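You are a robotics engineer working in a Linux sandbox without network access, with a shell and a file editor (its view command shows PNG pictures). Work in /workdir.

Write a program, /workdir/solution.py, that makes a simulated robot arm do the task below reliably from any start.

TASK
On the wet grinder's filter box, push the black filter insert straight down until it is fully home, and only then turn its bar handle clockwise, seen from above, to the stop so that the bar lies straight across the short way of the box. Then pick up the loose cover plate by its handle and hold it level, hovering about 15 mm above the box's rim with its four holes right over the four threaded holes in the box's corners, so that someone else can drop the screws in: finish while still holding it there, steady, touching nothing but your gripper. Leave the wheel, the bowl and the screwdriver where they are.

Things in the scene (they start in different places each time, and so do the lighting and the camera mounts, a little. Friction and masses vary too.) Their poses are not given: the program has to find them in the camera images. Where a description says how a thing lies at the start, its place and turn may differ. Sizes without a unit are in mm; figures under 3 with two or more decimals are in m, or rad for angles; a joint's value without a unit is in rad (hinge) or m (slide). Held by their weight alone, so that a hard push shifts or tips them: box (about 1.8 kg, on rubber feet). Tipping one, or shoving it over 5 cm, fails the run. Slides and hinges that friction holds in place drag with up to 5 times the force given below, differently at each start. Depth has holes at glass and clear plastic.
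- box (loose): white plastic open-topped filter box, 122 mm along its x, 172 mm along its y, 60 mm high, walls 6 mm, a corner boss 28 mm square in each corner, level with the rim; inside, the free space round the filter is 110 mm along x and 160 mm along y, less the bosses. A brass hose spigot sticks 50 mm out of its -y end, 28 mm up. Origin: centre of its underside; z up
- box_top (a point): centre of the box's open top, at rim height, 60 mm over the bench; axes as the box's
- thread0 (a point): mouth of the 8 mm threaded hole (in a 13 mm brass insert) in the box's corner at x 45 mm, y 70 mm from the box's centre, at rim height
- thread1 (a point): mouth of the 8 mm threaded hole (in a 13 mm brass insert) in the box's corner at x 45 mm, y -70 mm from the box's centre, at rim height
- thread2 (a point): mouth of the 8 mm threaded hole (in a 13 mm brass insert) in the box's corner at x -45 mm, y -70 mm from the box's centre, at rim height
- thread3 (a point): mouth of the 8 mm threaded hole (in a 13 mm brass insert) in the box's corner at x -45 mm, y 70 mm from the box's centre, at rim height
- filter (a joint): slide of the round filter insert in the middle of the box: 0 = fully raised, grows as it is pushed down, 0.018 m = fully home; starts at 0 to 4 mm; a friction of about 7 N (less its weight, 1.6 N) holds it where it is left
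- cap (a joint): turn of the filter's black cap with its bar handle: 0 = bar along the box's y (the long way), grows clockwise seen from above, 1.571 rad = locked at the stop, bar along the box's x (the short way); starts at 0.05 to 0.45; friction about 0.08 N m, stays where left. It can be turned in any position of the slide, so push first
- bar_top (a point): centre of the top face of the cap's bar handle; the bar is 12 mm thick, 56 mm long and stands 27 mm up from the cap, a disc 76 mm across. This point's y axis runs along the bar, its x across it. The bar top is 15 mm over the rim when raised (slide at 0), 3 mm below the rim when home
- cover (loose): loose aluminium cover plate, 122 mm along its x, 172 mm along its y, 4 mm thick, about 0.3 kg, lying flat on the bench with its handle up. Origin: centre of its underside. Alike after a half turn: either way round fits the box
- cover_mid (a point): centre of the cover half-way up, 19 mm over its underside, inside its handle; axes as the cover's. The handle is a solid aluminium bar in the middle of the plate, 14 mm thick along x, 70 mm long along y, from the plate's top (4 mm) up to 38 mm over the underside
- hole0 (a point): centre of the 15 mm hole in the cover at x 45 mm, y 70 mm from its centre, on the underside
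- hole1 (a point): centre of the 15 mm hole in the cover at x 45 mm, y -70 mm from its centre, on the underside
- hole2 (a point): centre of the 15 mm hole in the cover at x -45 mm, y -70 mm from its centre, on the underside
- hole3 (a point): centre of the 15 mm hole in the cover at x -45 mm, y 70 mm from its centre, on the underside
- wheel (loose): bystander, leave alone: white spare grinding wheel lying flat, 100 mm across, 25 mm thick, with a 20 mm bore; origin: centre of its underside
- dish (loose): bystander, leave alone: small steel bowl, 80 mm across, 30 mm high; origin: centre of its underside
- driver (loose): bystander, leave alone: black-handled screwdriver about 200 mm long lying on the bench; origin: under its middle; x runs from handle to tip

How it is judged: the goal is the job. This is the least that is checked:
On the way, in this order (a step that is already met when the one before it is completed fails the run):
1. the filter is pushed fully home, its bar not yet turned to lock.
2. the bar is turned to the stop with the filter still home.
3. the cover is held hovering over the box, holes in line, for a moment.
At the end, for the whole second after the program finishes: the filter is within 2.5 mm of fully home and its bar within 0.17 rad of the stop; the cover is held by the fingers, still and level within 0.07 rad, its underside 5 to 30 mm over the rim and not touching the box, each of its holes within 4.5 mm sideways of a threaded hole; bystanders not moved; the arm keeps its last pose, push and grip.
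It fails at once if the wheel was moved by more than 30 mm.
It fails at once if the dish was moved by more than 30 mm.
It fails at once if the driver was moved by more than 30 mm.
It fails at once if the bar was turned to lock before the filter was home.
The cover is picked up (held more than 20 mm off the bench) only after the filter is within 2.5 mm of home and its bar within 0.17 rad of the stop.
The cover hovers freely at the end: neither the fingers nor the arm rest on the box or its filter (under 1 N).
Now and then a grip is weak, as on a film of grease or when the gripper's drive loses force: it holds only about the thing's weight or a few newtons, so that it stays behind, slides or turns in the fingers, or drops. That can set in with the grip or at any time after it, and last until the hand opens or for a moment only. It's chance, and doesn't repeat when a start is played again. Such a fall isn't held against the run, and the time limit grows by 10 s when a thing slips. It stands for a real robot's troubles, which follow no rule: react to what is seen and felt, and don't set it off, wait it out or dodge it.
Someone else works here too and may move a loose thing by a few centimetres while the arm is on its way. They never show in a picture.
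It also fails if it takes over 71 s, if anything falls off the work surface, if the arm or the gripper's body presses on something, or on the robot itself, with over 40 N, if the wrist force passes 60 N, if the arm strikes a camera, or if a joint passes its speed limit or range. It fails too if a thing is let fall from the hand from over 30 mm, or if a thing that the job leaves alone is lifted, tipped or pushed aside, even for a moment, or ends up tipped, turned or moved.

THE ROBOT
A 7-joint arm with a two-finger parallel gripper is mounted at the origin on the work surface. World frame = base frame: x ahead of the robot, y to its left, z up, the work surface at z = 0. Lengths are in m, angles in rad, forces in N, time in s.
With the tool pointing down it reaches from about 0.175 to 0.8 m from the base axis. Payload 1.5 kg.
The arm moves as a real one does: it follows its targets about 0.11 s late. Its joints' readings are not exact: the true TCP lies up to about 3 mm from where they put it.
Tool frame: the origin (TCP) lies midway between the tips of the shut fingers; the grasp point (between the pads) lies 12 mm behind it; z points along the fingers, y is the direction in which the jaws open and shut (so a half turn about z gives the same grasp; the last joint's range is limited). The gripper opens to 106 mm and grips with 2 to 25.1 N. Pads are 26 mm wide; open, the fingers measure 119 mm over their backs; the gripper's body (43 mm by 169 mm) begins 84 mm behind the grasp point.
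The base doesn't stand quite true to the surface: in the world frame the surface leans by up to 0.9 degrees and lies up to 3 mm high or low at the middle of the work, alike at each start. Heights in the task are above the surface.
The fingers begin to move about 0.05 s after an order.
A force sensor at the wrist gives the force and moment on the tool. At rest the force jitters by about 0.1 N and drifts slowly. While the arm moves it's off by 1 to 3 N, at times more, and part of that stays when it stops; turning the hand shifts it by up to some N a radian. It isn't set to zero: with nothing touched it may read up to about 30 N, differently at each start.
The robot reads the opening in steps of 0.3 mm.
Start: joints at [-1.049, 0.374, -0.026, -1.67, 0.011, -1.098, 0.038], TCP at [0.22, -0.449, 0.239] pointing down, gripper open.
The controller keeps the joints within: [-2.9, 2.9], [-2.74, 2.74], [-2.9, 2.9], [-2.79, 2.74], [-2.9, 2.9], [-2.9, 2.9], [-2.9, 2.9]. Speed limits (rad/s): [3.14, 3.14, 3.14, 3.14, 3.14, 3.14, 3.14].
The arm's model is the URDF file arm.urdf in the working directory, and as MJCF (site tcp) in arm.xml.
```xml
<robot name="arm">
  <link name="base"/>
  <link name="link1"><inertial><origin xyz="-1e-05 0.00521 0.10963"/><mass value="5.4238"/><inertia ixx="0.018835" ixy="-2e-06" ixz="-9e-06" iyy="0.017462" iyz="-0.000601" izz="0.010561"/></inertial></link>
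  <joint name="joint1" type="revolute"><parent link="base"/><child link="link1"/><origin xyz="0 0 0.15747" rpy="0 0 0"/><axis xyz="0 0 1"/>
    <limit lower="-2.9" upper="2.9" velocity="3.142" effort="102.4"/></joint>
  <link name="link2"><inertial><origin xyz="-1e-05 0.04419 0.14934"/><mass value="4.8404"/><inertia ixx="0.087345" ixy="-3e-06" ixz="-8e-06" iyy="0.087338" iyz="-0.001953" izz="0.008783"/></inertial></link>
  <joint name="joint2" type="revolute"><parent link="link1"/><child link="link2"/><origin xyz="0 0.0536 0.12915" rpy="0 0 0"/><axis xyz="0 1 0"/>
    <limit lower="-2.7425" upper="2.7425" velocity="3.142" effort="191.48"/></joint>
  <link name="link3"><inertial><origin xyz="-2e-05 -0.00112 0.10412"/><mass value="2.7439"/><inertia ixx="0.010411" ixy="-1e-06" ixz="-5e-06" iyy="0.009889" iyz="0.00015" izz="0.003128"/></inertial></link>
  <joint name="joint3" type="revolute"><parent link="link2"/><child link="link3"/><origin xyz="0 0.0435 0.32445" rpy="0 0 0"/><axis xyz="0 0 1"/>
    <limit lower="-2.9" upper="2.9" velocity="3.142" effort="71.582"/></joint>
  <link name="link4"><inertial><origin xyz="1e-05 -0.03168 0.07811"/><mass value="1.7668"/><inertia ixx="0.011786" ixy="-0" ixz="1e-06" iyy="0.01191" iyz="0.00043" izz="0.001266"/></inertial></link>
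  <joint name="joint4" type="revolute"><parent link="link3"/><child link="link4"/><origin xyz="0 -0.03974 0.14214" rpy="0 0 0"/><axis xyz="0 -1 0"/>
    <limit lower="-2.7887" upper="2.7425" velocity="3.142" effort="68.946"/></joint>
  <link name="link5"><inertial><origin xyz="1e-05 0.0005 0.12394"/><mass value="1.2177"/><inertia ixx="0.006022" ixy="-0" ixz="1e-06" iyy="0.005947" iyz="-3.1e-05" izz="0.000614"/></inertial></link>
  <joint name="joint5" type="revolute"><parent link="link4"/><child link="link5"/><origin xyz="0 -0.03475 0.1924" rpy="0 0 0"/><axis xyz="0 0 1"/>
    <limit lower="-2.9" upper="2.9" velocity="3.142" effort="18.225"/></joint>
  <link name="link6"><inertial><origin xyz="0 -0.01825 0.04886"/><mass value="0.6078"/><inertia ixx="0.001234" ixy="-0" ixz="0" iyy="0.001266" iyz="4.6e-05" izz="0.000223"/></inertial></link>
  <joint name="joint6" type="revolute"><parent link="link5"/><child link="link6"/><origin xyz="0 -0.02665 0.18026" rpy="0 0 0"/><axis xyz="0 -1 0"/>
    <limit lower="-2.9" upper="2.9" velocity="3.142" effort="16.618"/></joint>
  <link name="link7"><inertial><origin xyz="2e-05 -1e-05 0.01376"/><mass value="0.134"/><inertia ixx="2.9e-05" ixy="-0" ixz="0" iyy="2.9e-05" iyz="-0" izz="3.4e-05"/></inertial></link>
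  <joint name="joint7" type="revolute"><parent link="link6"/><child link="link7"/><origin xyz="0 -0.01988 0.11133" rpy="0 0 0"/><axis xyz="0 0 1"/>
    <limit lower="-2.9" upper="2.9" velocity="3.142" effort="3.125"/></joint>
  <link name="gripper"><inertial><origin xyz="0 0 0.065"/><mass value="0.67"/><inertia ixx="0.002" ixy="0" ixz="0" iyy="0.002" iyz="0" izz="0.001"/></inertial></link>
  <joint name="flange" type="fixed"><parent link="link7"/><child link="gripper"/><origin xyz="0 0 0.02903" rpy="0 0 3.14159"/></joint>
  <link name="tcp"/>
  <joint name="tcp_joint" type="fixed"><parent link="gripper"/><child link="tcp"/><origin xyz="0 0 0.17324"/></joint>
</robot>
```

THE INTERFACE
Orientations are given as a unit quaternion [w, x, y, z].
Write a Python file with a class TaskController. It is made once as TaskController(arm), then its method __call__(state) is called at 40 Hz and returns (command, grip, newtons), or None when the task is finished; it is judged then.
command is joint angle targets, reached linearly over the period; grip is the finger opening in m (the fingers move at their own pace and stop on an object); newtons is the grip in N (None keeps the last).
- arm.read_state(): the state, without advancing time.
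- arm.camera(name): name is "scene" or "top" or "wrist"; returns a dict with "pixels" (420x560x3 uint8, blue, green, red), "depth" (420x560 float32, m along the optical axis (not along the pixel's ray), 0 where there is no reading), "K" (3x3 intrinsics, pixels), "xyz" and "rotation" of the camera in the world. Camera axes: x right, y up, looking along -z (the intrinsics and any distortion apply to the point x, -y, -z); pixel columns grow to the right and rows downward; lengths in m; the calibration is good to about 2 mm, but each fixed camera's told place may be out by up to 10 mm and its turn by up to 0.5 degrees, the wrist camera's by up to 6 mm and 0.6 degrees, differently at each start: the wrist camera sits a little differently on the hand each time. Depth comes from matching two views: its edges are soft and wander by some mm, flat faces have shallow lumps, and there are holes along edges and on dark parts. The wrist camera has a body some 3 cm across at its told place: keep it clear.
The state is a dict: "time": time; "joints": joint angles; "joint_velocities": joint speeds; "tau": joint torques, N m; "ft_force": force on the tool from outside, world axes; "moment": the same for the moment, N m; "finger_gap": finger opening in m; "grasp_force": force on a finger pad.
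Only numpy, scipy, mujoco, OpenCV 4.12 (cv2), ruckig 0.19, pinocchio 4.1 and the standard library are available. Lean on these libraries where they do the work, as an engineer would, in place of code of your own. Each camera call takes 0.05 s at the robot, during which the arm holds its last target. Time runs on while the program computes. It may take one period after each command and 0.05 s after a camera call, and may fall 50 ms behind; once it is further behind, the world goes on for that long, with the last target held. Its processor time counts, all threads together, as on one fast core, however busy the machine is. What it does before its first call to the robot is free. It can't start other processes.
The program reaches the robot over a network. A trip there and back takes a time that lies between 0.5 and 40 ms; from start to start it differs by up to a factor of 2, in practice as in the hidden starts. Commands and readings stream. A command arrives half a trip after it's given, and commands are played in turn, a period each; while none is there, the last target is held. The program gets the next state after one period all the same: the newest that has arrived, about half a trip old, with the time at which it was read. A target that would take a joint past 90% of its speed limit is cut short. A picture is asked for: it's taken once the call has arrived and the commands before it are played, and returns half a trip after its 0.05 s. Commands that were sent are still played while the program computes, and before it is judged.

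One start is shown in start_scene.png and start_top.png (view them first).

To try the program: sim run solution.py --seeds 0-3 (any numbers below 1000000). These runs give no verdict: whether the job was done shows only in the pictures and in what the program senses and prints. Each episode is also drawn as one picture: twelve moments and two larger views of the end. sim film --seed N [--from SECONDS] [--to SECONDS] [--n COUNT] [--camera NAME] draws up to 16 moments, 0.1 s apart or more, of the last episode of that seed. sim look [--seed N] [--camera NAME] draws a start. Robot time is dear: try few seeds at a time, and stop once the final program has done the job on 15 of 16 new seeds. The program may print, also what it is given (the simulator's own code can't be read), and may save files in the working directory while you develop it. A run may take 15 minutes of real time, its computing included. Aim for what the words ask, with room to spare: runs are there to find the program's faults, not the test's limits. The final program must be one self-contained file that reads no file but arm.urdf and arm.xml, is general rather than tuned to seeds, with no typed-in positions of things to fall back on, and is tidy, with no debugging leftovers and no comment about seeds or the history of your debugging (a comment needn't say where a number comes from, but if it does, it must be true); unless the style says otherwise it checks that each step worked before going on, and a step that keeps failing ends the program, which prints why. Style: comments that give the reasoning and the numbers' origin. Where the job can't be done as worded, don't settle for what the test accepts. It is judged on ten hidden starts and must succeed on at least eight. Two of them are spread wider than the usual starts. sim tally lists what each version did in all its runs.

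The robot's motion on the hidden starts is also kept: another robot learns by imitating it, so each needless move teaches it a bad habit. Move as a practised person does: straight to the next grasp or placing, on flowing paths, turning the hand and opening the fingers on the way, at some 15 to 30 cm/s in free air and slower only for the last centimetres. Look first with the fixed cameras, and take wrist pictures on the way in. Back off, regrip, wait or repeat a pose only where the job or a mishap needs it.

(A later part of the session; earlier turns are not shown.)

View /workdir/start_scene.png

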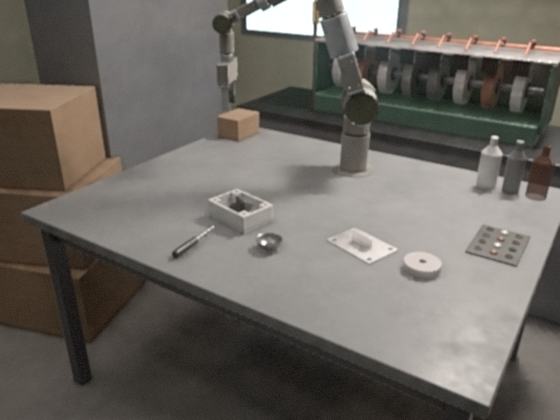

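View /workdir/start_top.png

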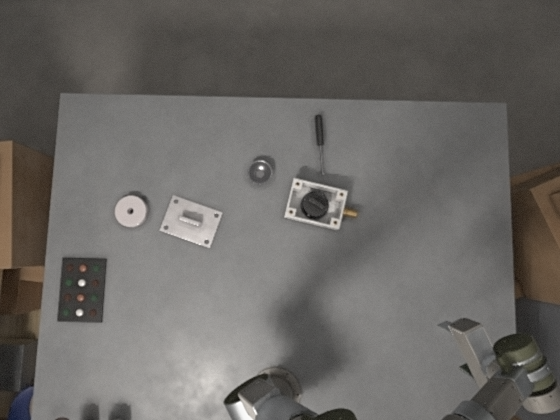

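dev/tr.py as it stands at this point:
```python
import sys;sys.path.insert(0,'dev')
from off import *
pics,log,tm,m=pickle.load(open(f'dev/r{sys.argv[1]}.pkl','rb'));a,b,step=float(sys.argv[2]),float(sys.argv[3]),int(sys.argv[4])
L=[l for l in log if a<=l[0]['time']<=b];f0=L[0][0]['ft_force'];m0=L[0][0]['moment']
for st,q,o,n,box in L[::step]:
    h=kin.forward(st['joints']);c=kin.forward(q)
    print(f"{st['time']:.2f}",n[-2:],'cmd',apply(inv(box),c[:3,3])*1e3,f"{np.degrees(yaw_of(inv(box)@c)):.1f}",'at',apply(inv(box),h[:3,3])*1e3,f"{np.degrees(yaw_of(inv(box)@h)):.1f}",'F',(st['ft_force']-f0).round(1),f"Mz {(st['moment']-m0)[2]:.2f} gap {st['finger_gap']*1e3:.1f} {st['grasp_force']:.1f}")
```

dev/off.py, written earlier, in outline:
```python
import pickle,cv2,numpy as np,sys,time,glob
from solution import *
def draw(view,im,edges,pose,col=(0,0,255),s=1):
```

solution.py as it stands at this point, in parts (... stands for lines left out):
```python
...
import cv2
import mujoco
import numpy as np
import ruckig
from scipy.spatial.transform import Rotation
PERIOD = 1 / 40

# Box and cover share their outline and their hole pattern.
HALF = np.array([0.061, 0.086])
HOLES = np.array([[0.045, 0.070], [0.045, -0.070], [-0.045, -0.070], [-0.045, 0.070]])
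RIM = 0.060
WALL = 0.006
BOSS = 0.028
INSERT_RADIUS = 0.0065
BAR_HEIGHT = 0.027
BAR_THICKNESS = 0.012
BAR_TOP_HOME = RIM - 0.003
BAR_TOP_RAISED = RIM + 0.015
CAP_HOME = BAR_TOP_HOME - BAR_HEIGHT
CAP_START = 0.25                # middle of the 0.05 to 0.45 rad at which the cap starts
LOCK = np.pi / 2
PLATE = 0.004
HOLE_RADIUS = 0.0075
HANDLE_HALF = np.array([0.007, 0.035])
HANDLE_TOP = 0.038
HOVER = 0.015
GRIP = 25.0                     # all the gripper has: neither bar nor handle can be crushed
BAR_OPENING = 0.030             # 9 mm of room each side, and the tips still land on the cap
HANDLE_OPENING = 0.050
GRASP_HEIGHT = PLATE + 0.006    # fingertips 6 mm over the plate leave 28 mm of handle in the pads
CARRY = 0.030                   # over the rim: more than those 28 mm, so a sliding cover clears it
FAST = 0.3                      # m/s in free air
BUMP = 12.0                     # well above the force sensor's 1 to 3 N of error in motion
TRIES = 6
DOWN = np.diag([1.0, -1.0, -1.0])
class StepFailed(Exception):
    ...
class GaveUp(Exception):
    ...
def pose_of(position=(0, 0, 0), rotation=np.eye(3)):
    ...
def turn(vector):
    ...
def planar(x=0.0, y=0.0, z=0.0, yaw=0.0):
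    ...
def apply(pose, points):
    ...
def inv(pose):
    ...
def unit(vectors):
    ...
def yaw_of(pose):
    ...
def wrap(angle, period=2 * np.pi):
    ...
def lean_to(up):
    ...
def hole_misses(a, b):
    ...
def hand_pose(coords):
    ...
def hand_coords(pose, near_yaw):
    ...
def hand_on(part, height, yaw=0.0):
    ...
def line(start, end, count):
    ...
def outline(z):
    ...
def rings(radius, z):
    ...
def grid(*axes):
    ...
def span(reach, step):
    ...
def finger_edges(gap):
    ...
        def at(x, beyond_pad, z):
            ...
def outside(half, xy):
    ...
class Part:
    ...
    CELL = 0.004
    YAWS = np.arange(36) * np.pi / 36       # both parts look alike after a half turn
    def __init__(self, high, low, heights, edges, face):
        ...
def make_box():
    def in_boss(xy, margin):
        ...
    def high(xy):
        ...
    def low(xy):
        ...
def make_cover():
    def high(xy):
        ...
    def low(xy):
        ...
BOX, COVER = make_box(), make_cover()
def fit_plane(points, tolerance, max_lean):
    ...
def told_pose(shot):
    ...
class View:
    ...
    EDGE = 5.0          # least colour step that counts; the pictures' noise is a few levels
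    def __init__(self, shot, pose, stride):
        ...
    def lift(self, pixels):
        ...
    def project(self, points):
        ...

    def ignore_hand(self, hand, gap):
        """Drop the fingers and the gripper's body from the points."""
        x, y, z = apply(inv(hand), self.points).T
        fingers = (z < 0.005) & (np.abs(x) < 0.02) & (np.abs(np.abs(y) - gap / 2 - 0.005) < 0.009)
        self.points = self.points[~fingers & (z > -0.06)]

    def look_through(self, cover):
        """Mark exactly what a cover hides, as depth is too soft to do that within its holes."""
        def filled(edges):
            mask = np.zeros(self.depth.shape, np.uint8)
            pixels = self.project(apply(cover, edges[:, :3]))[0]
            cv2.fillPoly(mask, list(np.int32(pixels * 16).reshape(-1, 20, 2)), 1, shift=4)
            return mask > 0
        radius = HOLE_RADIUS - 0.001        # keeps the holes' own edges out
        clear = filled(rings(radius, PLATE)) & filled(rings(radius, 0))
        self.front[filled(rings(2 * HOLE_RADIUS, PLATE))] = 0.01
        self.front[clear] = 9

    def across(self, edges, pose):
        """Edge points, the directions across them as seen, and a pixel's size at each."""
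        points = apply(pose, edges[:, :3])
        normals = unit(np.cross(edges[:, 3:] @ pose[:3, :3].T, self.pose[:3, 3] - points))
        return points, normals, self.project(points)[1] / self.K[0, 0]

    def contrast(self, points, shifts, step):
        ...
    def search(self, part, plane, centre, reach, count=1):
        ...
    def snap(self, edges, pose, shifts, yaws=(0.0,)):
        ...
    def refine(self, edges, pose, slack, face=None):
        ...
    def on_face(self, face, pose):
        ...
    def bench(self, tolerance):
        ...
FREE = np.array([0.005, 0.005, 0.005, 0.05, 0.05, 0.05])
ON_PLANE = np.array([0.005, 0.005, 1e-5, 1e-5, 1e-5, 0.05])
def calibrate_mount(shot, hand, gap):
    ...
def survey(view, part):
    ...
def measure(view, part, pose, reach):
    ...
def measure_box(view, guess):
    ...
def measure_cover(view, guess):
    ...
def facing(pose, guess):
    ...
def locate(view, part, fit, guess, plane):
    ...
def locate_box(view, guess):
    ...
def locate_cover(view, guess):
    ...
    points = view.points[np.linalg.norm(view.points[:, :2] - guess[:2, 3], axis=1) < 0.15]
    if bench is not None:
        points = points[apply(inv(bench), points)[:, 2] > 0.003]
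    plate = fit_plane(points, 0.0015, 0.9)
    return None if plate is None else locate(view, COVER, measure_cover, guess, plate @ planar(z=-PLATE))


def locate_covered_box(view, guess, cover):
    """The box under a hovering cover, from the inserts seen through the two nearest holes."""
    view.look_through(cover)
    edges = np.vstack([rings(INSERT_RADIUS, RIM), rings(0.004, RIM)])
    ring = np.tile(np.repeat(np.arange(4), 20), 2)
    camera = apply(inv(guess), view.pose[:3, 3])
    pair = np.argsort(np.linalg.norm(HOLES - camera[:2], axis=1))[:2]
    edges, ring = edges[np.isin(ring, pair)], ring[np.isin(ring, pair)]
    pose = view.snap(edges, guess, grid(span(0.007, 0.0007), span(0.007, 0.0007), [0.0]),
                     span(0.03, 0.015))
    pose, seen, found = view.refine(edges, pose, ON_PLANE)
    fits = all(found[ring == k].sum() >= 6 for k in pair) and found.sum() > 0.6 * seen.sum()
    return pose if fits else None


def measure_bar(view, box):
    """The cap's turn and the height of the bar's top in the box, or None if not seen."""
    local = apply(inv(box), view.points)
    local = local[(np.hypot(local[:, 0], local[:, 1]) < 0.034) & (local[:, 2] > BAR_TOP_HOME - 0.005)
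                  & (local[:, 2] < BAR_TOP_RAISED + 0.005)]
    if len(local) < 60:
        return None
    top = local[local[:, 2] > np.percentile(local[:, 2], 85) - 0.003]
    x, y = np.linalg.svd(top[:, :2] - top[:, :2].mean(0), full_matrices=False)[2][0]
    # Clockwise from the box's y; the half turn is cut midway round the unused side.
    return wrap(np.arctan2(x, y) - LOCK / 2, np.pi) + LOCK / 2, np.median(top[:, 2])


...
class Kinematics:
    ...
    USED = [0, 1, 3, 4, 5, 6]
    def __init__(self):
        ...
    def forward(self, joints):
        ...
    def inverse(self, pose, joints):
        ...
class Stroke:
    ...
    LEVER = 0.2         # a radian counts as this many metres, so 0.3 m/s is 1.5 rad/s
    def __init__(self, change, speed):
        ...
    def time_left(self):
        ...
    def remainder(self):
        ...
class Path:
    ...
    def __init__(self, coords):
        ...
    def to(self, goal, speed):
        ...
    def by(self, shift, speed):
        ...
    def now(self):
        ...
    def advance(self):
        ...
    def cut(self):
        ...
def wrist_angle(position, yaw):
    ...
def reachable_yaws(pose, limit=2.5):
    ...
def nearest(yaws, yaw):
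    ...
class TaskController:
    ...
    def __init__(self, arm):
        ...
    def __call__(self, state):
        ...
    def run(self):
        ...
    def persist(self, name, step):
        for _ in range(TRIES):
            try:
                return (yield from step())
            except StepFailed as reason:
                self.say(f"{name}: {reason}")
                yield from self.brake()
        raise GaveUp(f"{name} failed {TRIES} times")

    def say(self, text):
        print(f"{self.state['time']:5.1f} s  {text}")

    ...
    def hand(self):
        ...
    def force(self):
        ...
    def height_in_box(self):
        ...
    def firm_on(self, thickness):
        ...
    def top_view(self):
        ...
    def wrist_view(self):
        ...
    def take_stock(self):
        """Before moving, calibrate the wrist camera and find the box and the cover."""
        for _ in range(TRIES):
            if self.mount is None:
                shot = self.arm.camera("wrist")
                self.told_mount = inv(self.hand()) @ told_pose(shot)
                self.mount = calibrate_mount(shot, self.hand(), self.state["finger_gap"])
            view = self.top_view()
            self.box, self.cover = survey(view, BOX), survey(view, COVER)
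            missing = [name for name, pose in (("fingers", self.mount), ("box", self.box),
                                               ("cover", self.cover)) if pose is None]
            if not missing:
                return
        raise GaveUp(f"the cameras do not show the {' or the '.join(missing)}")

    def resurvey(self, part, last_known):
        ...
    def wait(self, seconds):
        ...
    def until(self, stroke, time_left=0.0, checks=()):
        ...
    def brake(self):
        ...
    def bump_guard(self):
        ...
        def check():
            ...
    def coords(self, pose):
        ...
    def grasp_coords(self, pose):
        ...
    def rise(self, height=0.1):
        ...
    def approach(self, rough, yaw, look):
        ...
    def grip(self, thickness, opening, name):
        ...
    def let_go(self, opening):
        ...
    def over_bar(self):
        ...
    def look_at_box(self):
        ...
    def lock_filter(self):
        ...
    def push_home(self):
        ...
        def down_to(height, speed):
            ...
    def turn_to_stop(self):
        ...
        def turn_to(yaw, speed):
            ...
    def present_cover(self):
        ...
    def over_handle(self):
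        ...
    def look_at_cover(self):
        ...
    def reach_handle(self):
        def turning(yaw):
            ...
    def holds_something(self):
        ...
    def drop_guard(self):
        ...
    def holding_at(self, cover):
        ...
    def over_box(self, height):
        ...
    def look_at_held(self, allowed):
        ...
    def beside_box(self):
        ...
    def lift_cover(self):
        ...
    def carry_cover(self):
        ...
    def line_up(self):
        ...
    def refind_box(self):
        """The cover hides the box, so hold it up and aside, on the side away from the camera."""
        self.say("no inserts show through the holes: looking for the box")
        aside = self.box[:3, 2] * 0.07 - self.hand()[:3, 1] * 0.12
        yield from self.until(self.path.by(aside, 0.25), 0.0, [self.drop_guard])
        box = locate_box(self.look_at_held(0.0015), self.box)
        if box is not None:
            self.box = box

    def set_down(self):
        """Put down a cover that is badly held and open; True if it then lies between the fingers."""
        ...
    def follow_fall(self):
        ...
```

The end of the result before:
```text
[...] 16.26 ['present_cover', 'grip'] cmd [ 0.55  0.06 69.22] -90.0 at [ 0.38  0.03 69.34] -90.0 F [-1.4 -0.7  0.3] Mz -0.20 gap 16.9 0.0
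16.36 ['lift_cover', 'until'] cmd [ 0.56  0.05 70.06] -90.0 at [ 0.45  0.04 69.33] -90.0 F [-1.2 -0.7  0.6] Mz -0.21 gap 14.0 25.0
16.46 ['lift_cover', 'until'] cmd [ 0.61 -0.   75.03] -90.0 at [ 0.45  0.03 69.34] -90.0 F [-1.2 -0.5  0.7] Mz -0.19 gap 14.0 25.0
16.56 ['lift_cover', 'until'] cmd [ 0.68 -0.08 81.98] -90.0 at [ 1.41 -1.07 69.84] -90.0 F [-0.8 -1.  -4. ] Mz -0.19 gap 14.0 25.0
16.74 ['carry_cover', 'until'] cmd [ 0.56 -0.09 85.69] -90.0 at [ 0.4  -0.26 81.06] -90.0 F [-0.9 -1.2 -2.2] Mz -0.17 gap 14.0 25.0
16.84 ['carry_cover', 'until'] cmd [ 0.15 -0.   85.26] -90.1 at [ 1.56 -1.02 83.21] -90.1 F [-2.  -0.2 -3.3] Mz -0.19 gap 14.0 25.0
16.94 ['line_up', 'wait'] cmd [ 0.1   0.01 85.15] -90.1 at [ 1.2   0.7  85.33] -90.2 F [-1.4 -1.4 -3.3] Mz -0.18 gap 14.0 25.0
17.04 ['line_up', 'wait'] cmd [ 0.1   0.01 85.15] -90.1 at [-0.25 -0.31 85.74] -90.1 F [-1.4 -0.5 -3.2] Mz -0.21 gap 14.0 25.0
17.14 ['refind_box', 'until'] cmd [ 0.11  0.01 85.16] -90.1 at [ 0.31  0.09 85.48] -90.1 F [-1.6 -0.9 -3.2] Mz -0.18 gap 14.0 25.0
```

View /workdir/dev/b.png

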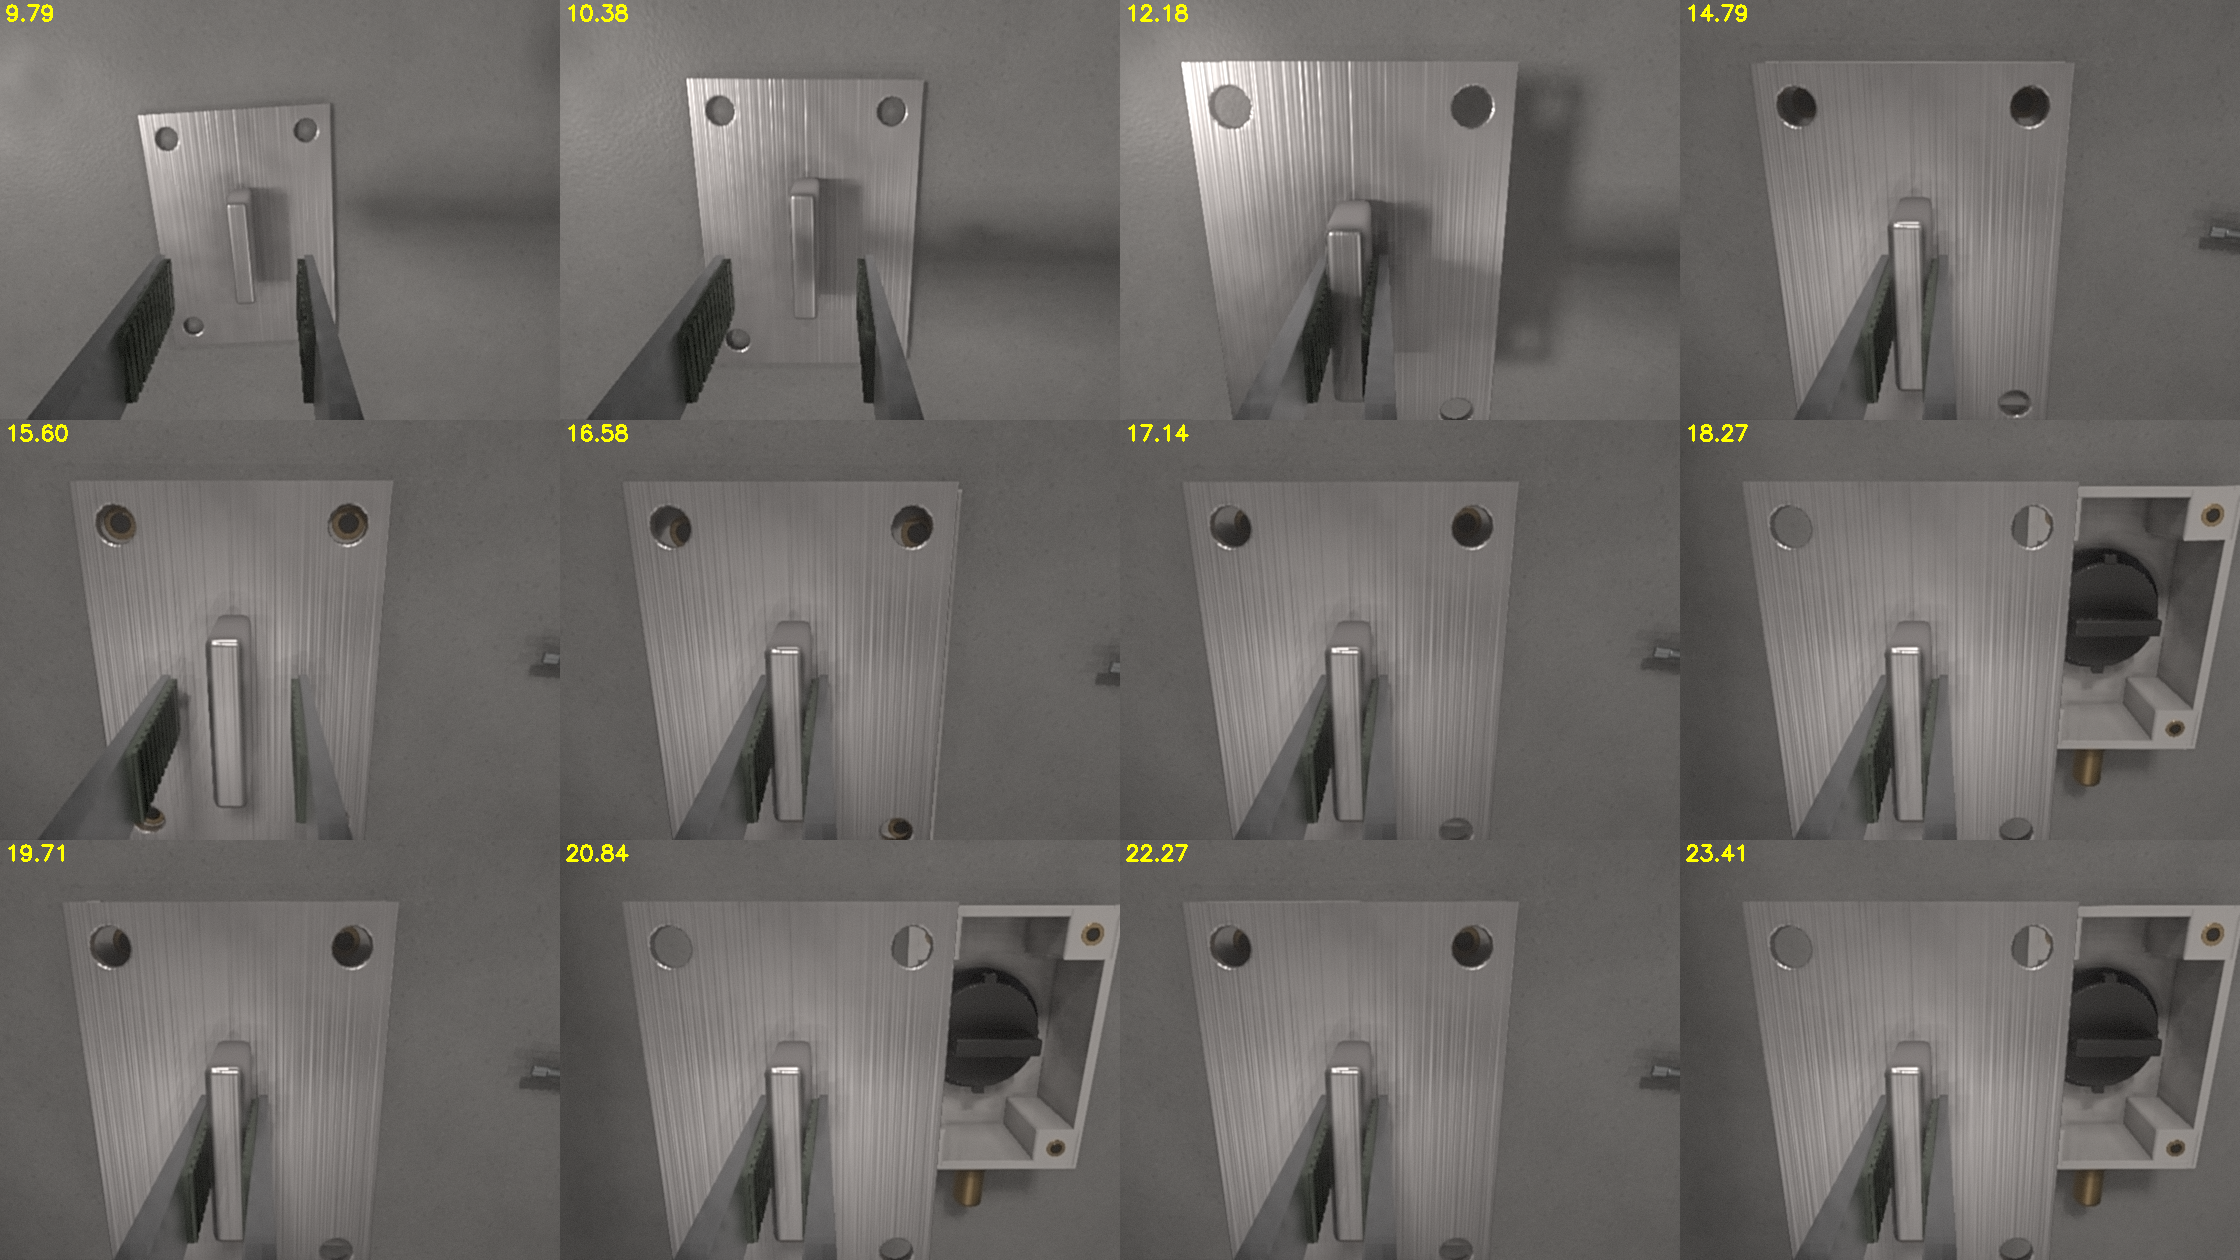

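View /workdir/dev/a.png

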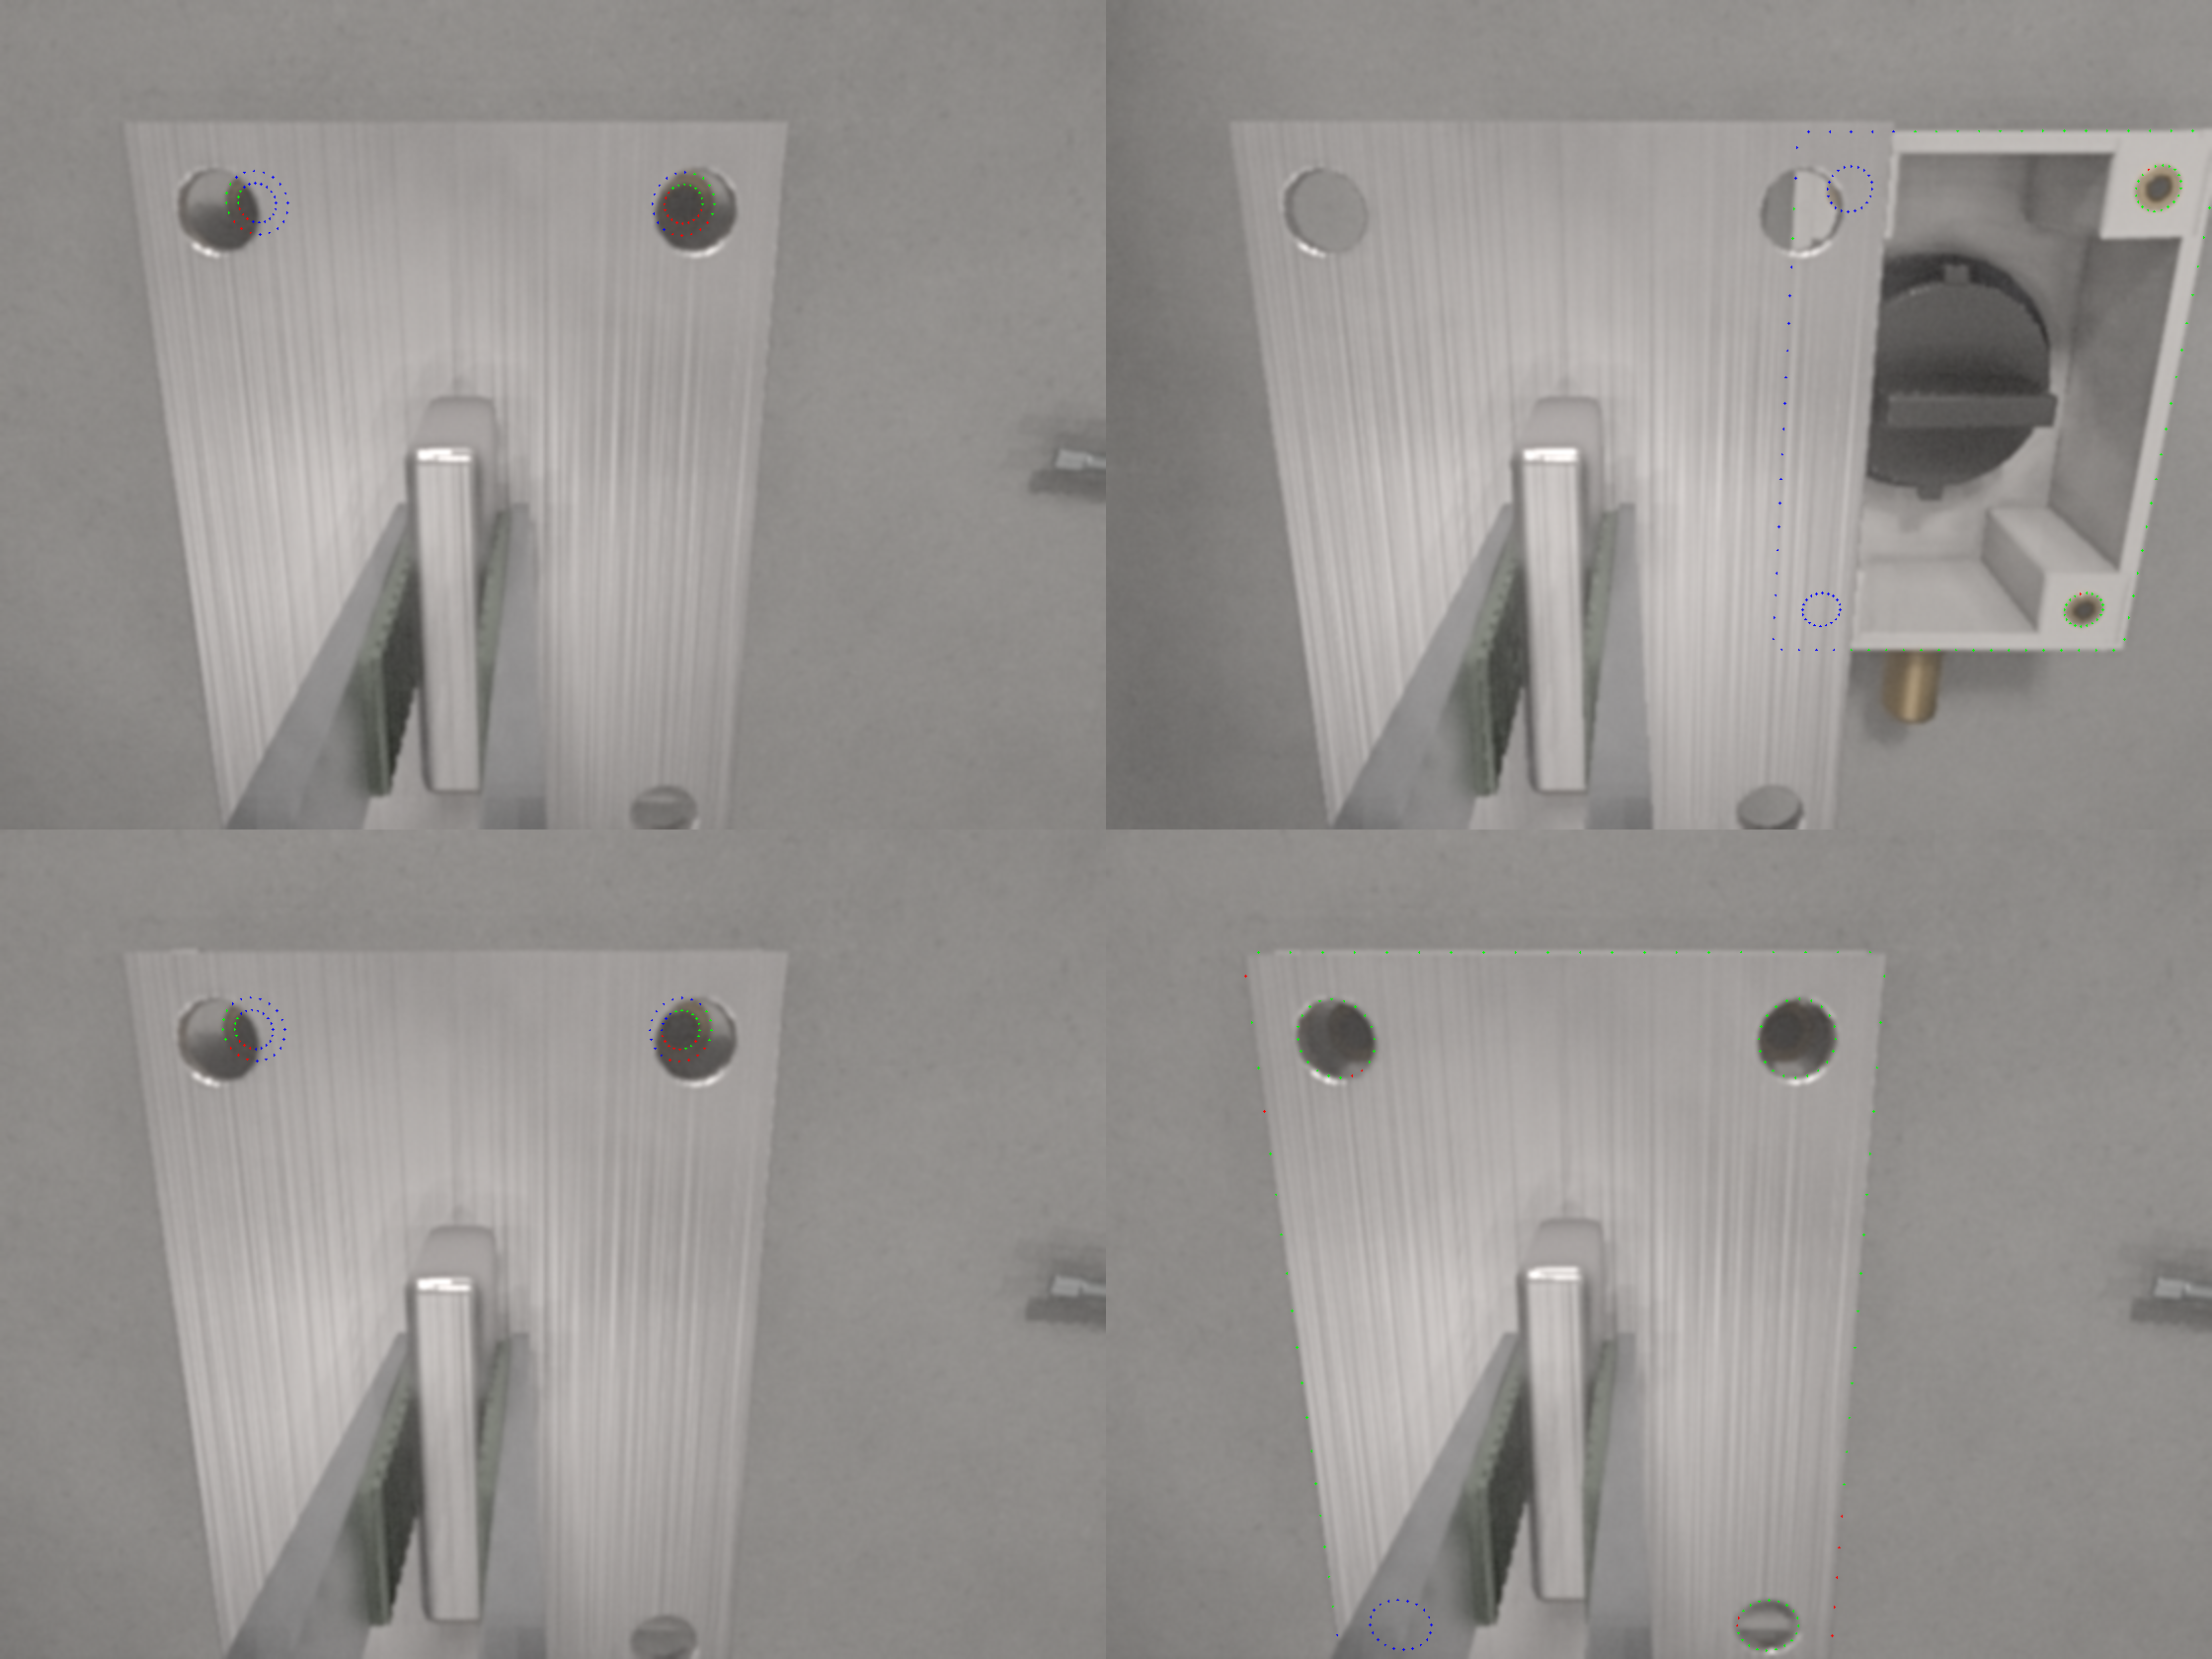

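```bash
cd /workdir; python3 dev/tr.py 5 12.05 12.5 1 | cut -c1-200; cat > dev/th.py <<'E'
import sys;sys.path.insert(0,'dev')
from off import *
ims=[]
for f in sorted(glob.glob('dev/r*.pkl'),key=lambda s:int(s[5:-4])):
    pics,log,tm,m=pickle.load(open(f,'rb'));n=0
    for p in pics:
        if p['name']!='wrist' or p['held'] is None: continue
        hand=told_pose(p)@inv(tm)
        if np.abs(hole_misses(hand@p['held'],p['box']@planar(z=RIM+HOVER))).max()>.003: continue
        n+=1
        if n>2: break
        v=View(p,hand@m,3);v.ignore_hand(hand,p['st']['finger_gap']);c=measure_cover(v,hand@p['held'])
        if c is None: continue
        uv=v.project(apply(c,np.c_[HOLES,np.full(4,PLATE)]))[0];uv=uv[np.argsort(uv[:,1])[:2]];uv=uv[np.argsort(uv[:,0])].astype(int)
        im=np.hstack([p['pixels'][y-22:y+22,x-22:x+22] for x,y in uv]).astype('f4');b=cv2.GaussianBlur(im,(0,0),1.0)
        ch=np.clip((b[...,2]-b[...,0])/(b[...,2]+b[...,0]+5)*500+30,0,255)
        ims.append(cv2.resize(np.vstack([np.clip((im/255)**.5*300,0,255),np.dstack([ch]*3)]).astype('u1'),None,fx=4,fy=4,interpolation=0))
        print(f,p['st']['time'],im.min((0,1)))
ims=ims[-24:]
while len(ims)%6: ims.append(0*ims[0])
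cv2.imwrite('dev/a.png',np.vstack([np.hstack(ims[i:i+6]) for i in range(0,len(ims),6)]))
E
python3 dev/th.py
```

View /workdir/dev/a.png

```text
12.06 ['lift_cover', 'until'] cmd [192.87 381.88  79.96] 21.4 at [191.85 381.68  47.55] 21.4 F [0. 0. 0.] Mz 0.00 gap 14.0 25.0
12.08 ['lift_cover', 'until'] cmd [192.83 381.92  83.91] 21.4 at [192.   381.79  52.8 ] 21.4 F [-0.3  0.7  0.1] Mz -0.01 gap 14.0 25.0
12.11 ['lift_cover', 'until'] cmd [192.79 381.96  87.38] 21.4 at [192.02 381.85  58.02] 21.4 F [-0.4  1.3 -0.4] Mz 0.01 gap 14.0 25.0
12.13 ['lift_cover', 'until'] cmd [192.76 382.    90.36] 21.4 at [192.01 381.88  63.17] 21.4 F [-0.6  0.9  0. ] Mz -0.02 gap 14.0 25.0
12.16 ['lift_cover', 'until'] cmd [192.73 382.02  92.83] 21.4 at [192.   381.9   68.19] 21.4 F [-0.7  0.5 -0.2] Mz 0.00 gap 14.0 25.0
12.18 ['carry_cover', 'until'] cmd [-192.71 -382.03   94.81] -158.6 at [-192.06 -381.93   73.02] -158.6 F [-0.4  0.3  0.5] Mz -0.01 gap 14.0 25.0
12.29 ['carry_cover', 'until'] cmd [-192.65 -381.97   96.29] -158.6 at [-193.   -382.1    90.04] -158.6 F [-0.3  0.3  2.7] Mz 0.00 gap 14.0 22.1
12.32 ['carry_cover', 'until'] cmd [-192.53 -381.76   97.33] -158.5 at [-193.29 -382.12   92.01] -158.6 F [-0.   0.6  1.9] Mz 0.00 gap 14.0 25.0
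12.34 ['carry_cover', 'until'] cmd [-192.3  -381.34   98.01] -158.5 at [-193.42 -382.14   93.08] -158.6 F [0.2 0.6 1.7] Mz 0.03 gap 14.0 25.0
12.37 ['carry_cover', 'until'] cmd [-191.94 -380.63   98.4 ] -158.3 at [-193.27 -382.19   93.42] -158.6 F [0.8 0.8 0.9] Mz 0.01 gap 14.0 25.0
12.39 ['carry_cover', 'until'] cmd [-191.41 -379.58   98.59] -158.1 at [-192.55 -382.22   93.5 ] -158.6 F [0.5 0.9 0.1] Mz 0.00 gap 14.0 25.0
12.42 ['carry_cover', 'until'] cmd [-190.66 -378.1    98.65] -157.9 at [-191.52 -382.2    93.7 ] -158.6 F [-0.5  0.6 -0.3] Mz -0.01 gap 14.0 25.0
12.44 ['carry_cover', 'until'] cmd [-189.7  -376.18   98.66] -157.5 at [-190.61 -382.14   94.23] -158.6 F [-1.   0.3 -0.2] Mz -0.00 gap 14.0 25.0
12.47 ['carry_cover', 'until'] cmd [-188.5  -373.82   98.67] -157.1 at [-190.24 -382.09   95.06] -158.5 F [-1.2  0.4  0. ] Mz 0.02 gap 14.0 25.0
12.49 ['carry_cover', 'until'] cmd [-187.09 -371.     98.68] -156.6 at [-190.49 -382.03   96.02] -158.4 F [-0.8  0.5  0.3] Mz -0.00 gap 14.0 25.0
dev/r0.pkl 15.0417 [0. 0. 0.]
dev/r1.pkl 15.7167 [0. 0. 0.]
dev/r2.pkl 14.775 [0. 0. 0.]
dev/r3.pkl 15.525 [0. 0. 0.]
dev/r4.pkl 15.8 [0. 0. 0.]
dev/r5.pkl 14.7917 [20. 23. 26.]
dev/r5.pkl 17.1417 [24. 25. 27.]
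```

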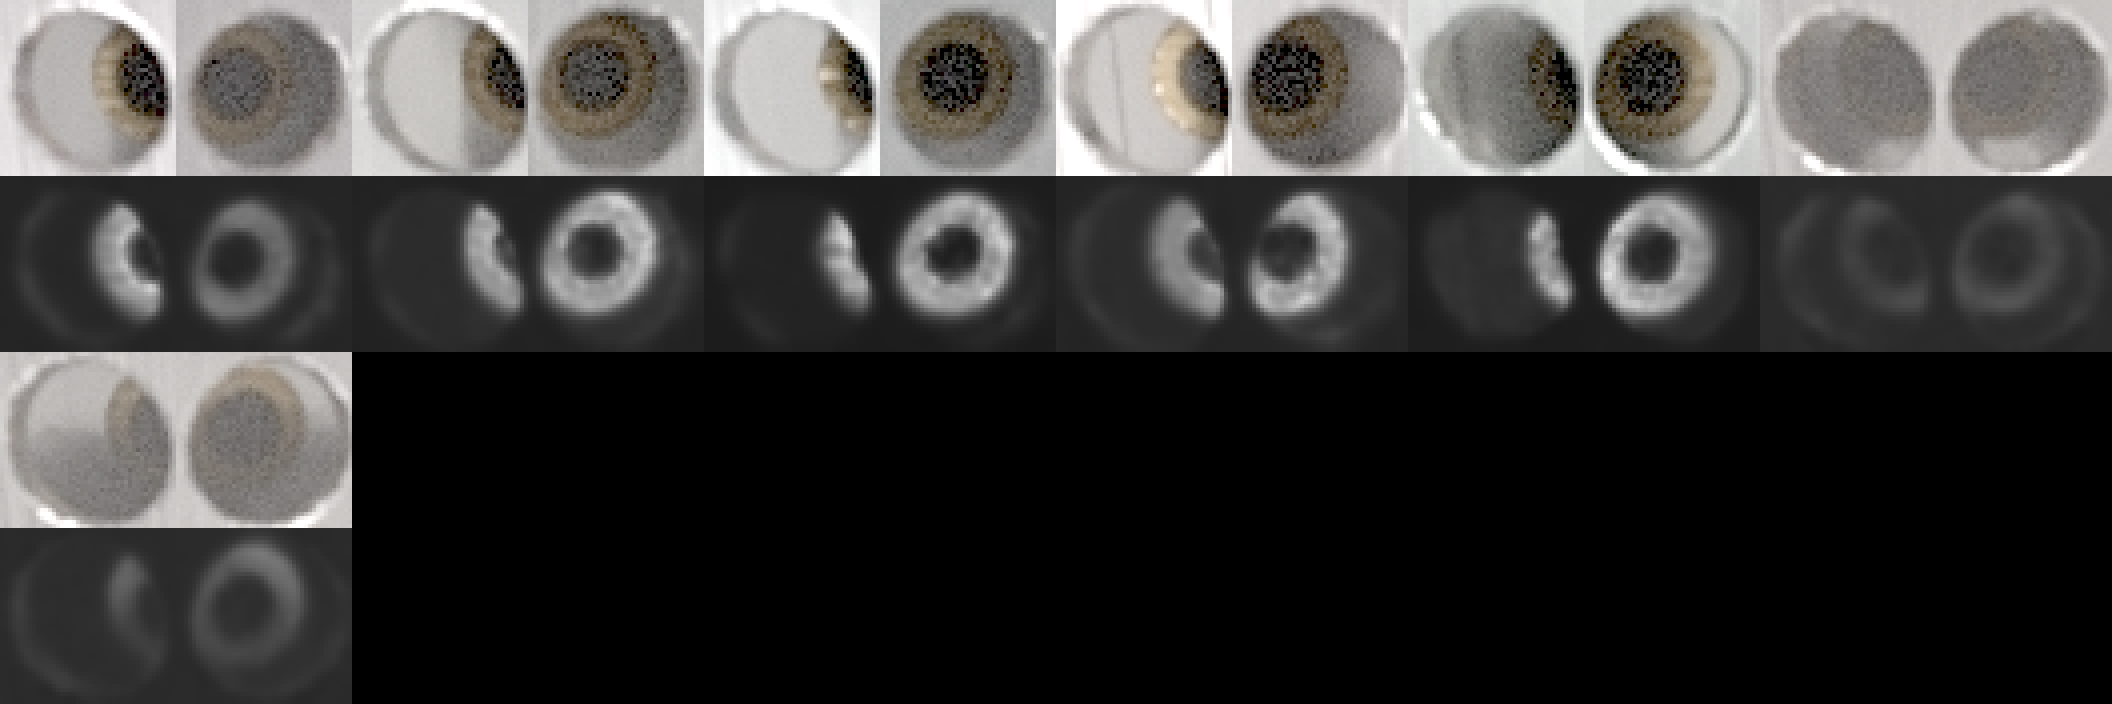

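```bash
cd /workdir; head -9 dev/ed1.py > dev/edlib.py; cat > dev/ed2.py <<'E'
exec(open('dev/edlib.py').read())
between("    def look_through","    def across","")
between("def locate_covered_box","def measure_bar",'''def insert_match(view, box, cover, hole, step, reach):
    """How well the brass seen through a cover hole matches an insert shifted by each x, y."""
    def ring(xy):
        """1 on the brass, 0 off it, with edges as soft as the picture's."""
        off_middle = np.abs(np.linalg.norm(xy, axis=1) - (INSERT_RADIUS + THREAD_RADIUS) / 2)
        return np.clip(0.5 + ((INSERT_RADIUS - THREAD_RADIUS) / 2 - off_middle) / 0.0015, 0, 1)

    def square(values):
        return values.astype(np.float32).reshape(round(len(values) ** 0.5), -1)

    patch, wide = span(0.016, step), span(0.016 + reach, step)
    points = apply(box, np.c_[hole + grid(patch, patch), np.full(len(patch) ** 2, RIM)])
    # A spot on the rim is in sight if its ray passes both mouths of a cover hole.
    local, eye = apply(inv(cover), points), apply(inv(cover), view.pose[:3, 3])
    clear = np.ones(len(points), bool)
    for z in (0, PLATE):
        mouth = local + (eye - local) * ((z - local[:, 2]) / (eye[2] - local[:, 2]))[:, None]
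        clear &= np.linalg.norm(np.abs(mouth[:, :2]) - HOLES[0], axis=1) < HOLE_RADIUS - 0.0005
    if clear.sum() < 100:
        return np.zeros((len(wide) - len(patch) + 1,) * 2)
    # Red over blue shows the brass even in the cover's shadow, where brightness does not.
    pixels = view.project(points)[0].reshape(len(patch), -1, 2)
    blue, _, red = cv2.remap(view.image, pixels, None, cv2.INTER_LINEAR).reshape(-1, 3).T
    brass = (red - blue) / (red + blue + 5)
    brass = (brass - brass[clear].mean()) * clear
    model = square(ring(grid(wide, wide)))
    overlap, total, squares = (cv2.matchTemplate(a, square(b), cv2.TM_CCORR)[::-1, ::-1]
                               for a, b in ((model, brass), (model, clear), (model ** 2, clear)))
    # Normalised correlation; the added 10 damps shifts that leave only a sliver of ring in sight.
    return overlap / np.sqrt((squares - total ** 2 / clear.sum() + 10) * (brass @ brass + 1e-9))


def locate_covered_box(view, guess, cover):
    """The box under a hovering cover, from the inserts at the end that the camera looks down on."""
    step, reach = 0.0004, 0.008
    end = np.array([0, HOLES[0, 1] * np.sign(apply(inv(guess), view.pose[:3, 3])[1])])
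    side = np.array([HOLES[0, 0], 0])
    left, right = (insert_match(view, guess, cover, end + sign * side, step, reach) for sign in (-1, 1))
    # The two inserts shift alike in x, and differently in y only if the box has been turned.
    shifts = span(reach, step)
    skew = shifts[None, :] - shifts[:, None]
    scores = left[:, :, None] + right[:, None, :] - 0.02 * (skew / 0.001) ** 2
    i, j, k = np.unravel_index(scores.argmax(), scores.shape)
    if min(left[i, j], right[i, k]) < 0.55:
        return None
    middle = end + (shifts[i], (shifts[j] + shifts[k]) / 2)
    return guess @ planar(*middle, yaw=skew[j, k] / (2 * side[0])) @ planar(*-end)


''')
rep("INSERT_RADIUS = 0.0065\n","INSERT_RADIUS = 0.0065\nTHREAD_RADIUS = 0.004\n")
rep('''        for _ in range(TRIES):
            yield from self.wait(0.2)       # the arm's lag
            view = self.look_at_held(0.0015)
            box = locate_covered_box(view, self.box, self.cover)
            if box is None:
                yield from self.refind_box()
                yield from self.carry_cover()
                continue
            self.box = box
            misses = hole_misses(self.cover, self.over_box(HOVER))
''','''        just_seen = False
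        for _ in range(TRIES):
            yield from self.wait(0.2)       # the arm's lag
            view = self.look_at_held(0.0015)
            box = locate_covered_box(view, self.box, self.cover)
            if box is not None:
                self.box = box
            elif just_seen:
                self.say("the inserts are too dark to see: going by the look from the side")
            else:
                just_seen = yield from self.refind_box()
                yield from self.carry_cover()
                continue
            misses = hole_misses(self.cover, self.over_box(HOVER))
''')
rep('''        if box is not None:
            self.box = box

    def set_down''','''        if box is not None:
            self.box = box
        return box is not None

    def set_down''')
open('solution.py','w').write(s)
E
python3 dev/ed2.py; cat > dev/th2.py <<'E'
import sys;sys.path.insert(0,'dev')
from off import *
import solution as S
o=S.insert_match;last=[]
def im(*a):
    r=o(*a);last.append(r.max());return r
S.insert_match=im
rng=np.random.default_rng(0)
for f in sorted(glob.glob('dev/r*.pkl'),key=lambda s:int(s[5:-4]))[int(sys.argv[1]):]:
    pics,log,tm,m=pickle.load(open(f,'rb'));n=0
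    for p in pics:
        if p['name']!='wrist' or p['held'] is None: continue
        hand=told_pose(p)@inv(tm);v=View(p,hand@m,3);v.ignore_hand(hand,p['st']['finger_gap']);c=measure_cover(v,hand@p['held'])
        if c is None: continue
        hov=np.abs(hole_misses(hand@p['held'],p['box']@planar(z=RIM+HOVER))).max()<.003
        g=p['box'] if hov else c@planar(z=-RIM-HOVER)
        t=time.process_time();b=locate_covered_box(v,g,c);t=time.process_time()-t
        out=f"{f} {p['st']['time']:.1f} hov={hov} {np.array(last[-2:])} moved {np.linalg.norm(hole_misses(c,hand@p['held']),axis=1).max()*1e3:.2f} "
        if b is not None and hov:
            e=[]
            for k in range(8):
                b2=locate_covered_box(v,g@planar(*rng.uniform(-.004,.004,2),yaw=rng.uniform(-.02,.02)),c);e.append(np.nan if b2 is None else np.linalg.norm(hole_misses(b2,b),axis=1).max()*1e3)
            out+=f"vs prior {np.linalg.norm(hole_misses(b,g),axis=1)*1e3} pert {np.array(e)} {t*1e3:.0f}ms"
        print(out,b is not None)
E
OMP_NUM_THREADS=1 python3 dev/th2.py 0
```

```text
dev/r0.pkl 12.8 hov=False [0.49 0.4 ] moved 0.52  False
dev/r0.pkl 15.0 hov=True [0.87 0.86] moved 0.36 vs prior [0.46 0.57 0.4  0.22] pert [0.6  1.06 0.3  1.   0.83 0.36 0.72 0.23] 8ms True
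dev/r1.pkl 13.4 hov=False [0.39 0.33] moved 1.15  False
dev/r1.pkl 15.7 hov=True [0.8  0.89] moved 0.26 vs prior [0.89 0.89 0.89 0.89] pert [0.69 0.31 0.95 0.5  0.46 0.75 0.72 0.26] 8ms True
dev/r2.pkl 12.0 hov=False [0.25 0.4 ] moved 1.05  False
dev/r2.pkl 14.8 hov=True [0.78 0.9 ] moved 0.44 vs prior [0.8 0.8 0.8 0.8] pert [0.51 1.22 0.44 1.32 1.95 0.52 0.82 0.52] 7ms True
dev/r3.pkl 12.9 hov=False [0.39 0.37] moved 0.63  False
dev/r3.pkl 15.5 hov=True [0.87 0.84] moved 0.27 vs prior [0.74 0.4  0.   0.62] pert [0.09 1.65 1.   1.05 0.69 0.67 0.35 1.22] 8ms True
dev/r4.pkl 13.1 hov=False [0.36 0.44] moved 1.15  False
dev/r4.pkl 15.8 hov=True [0.79 0.9 ] moved 0.50 vs prior [0.46 0.57 0.4  0.22] pert [1.12 0.27 0.34 1.34 0.85 0.96 1.17 0.81] 8ms True
dev/r5.pkl 12.2 hov=False [0.37 0.36] moved 0.38  False
dev/r5.pkl 14.8 hov=True [0.89 0.88] moved 5.77 vs prior [0.57 0.57 0.57 0.57] pert [0.74 0.42 0.34 0.32 0.3  0.11 0.57 0.89] 8ms True
dev/r5.pkl 16.6 hov=False [0.88 0.91] moved 0.42  False
dev/r5.pkl 17.1 hov=True [0.76 0.82] moved 0.19 vs prior [0.4 0.4 0.4 0.4] pert [1.44 0.17 0.68 0.39 0.17 0.4  0.27 0.32] 8ms True
dev/r5.pkl 18.3 hov=False [0.33 0.41] moved 0.21  False
dev/r5.pkl 19.7 hov=True [0.82 0.83] moved 0.23 vs prior [0.57 0.57 0.57 0.57] pert [0.26 0.55 0.54 0.82 0.72 0.71 0.28 0.27] 8ms True
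dev/r5.pkl 20.8 hov=False [0.32 0.22] moved 0.33  False
dev/r5.pkl 22.3 hov=True [0.8  0.81] moved 0.29 vs prior [0.57 0.57 0.57 0.57] pert [1.02 0.97 0.57 0.42 0.89 0.82 0.46 0.16] 7ms True
dev/r5.pkl 23.4 hov=False [0.33 0.3 ] moved 0.20  False
dev/r5.pkl 24.8 hov=True [0.83 0.81] moved 0.15 vs prior [1.02 0.4  0.57 1.1 ] pert [0.55 1.39 0.23 0.8  0.15 0.33 1.02 0.71] 8ms True
dev/r5.pkl 25.9 hov=False [0.32 0.42] moved 0.30  False
dev/r5.pkl 27.4 hov=True [0.82 0.83] moved 0.18 vs prior [0.57 0.57 0.57 0.57] pert [0.55 0.27 0.58 0.28 0.29 0.99 0.81 0.26] 7ms True
dev/r5.pkl 28.5 hov=False [0.33 0.36] moved 0.11  False
dev/r5.pkl 29.9 hov=True [0.83 0.83] moved 0.33 vs prior [0.57 0.57 0.57 0.57] pert [0.47 0.98 0.56 1.16 1.48 0.82 0.95 1.01] 7ms True
dev/r5.pkl 31.1 hov=False [0.33 0.31] moved 0.28  False
```

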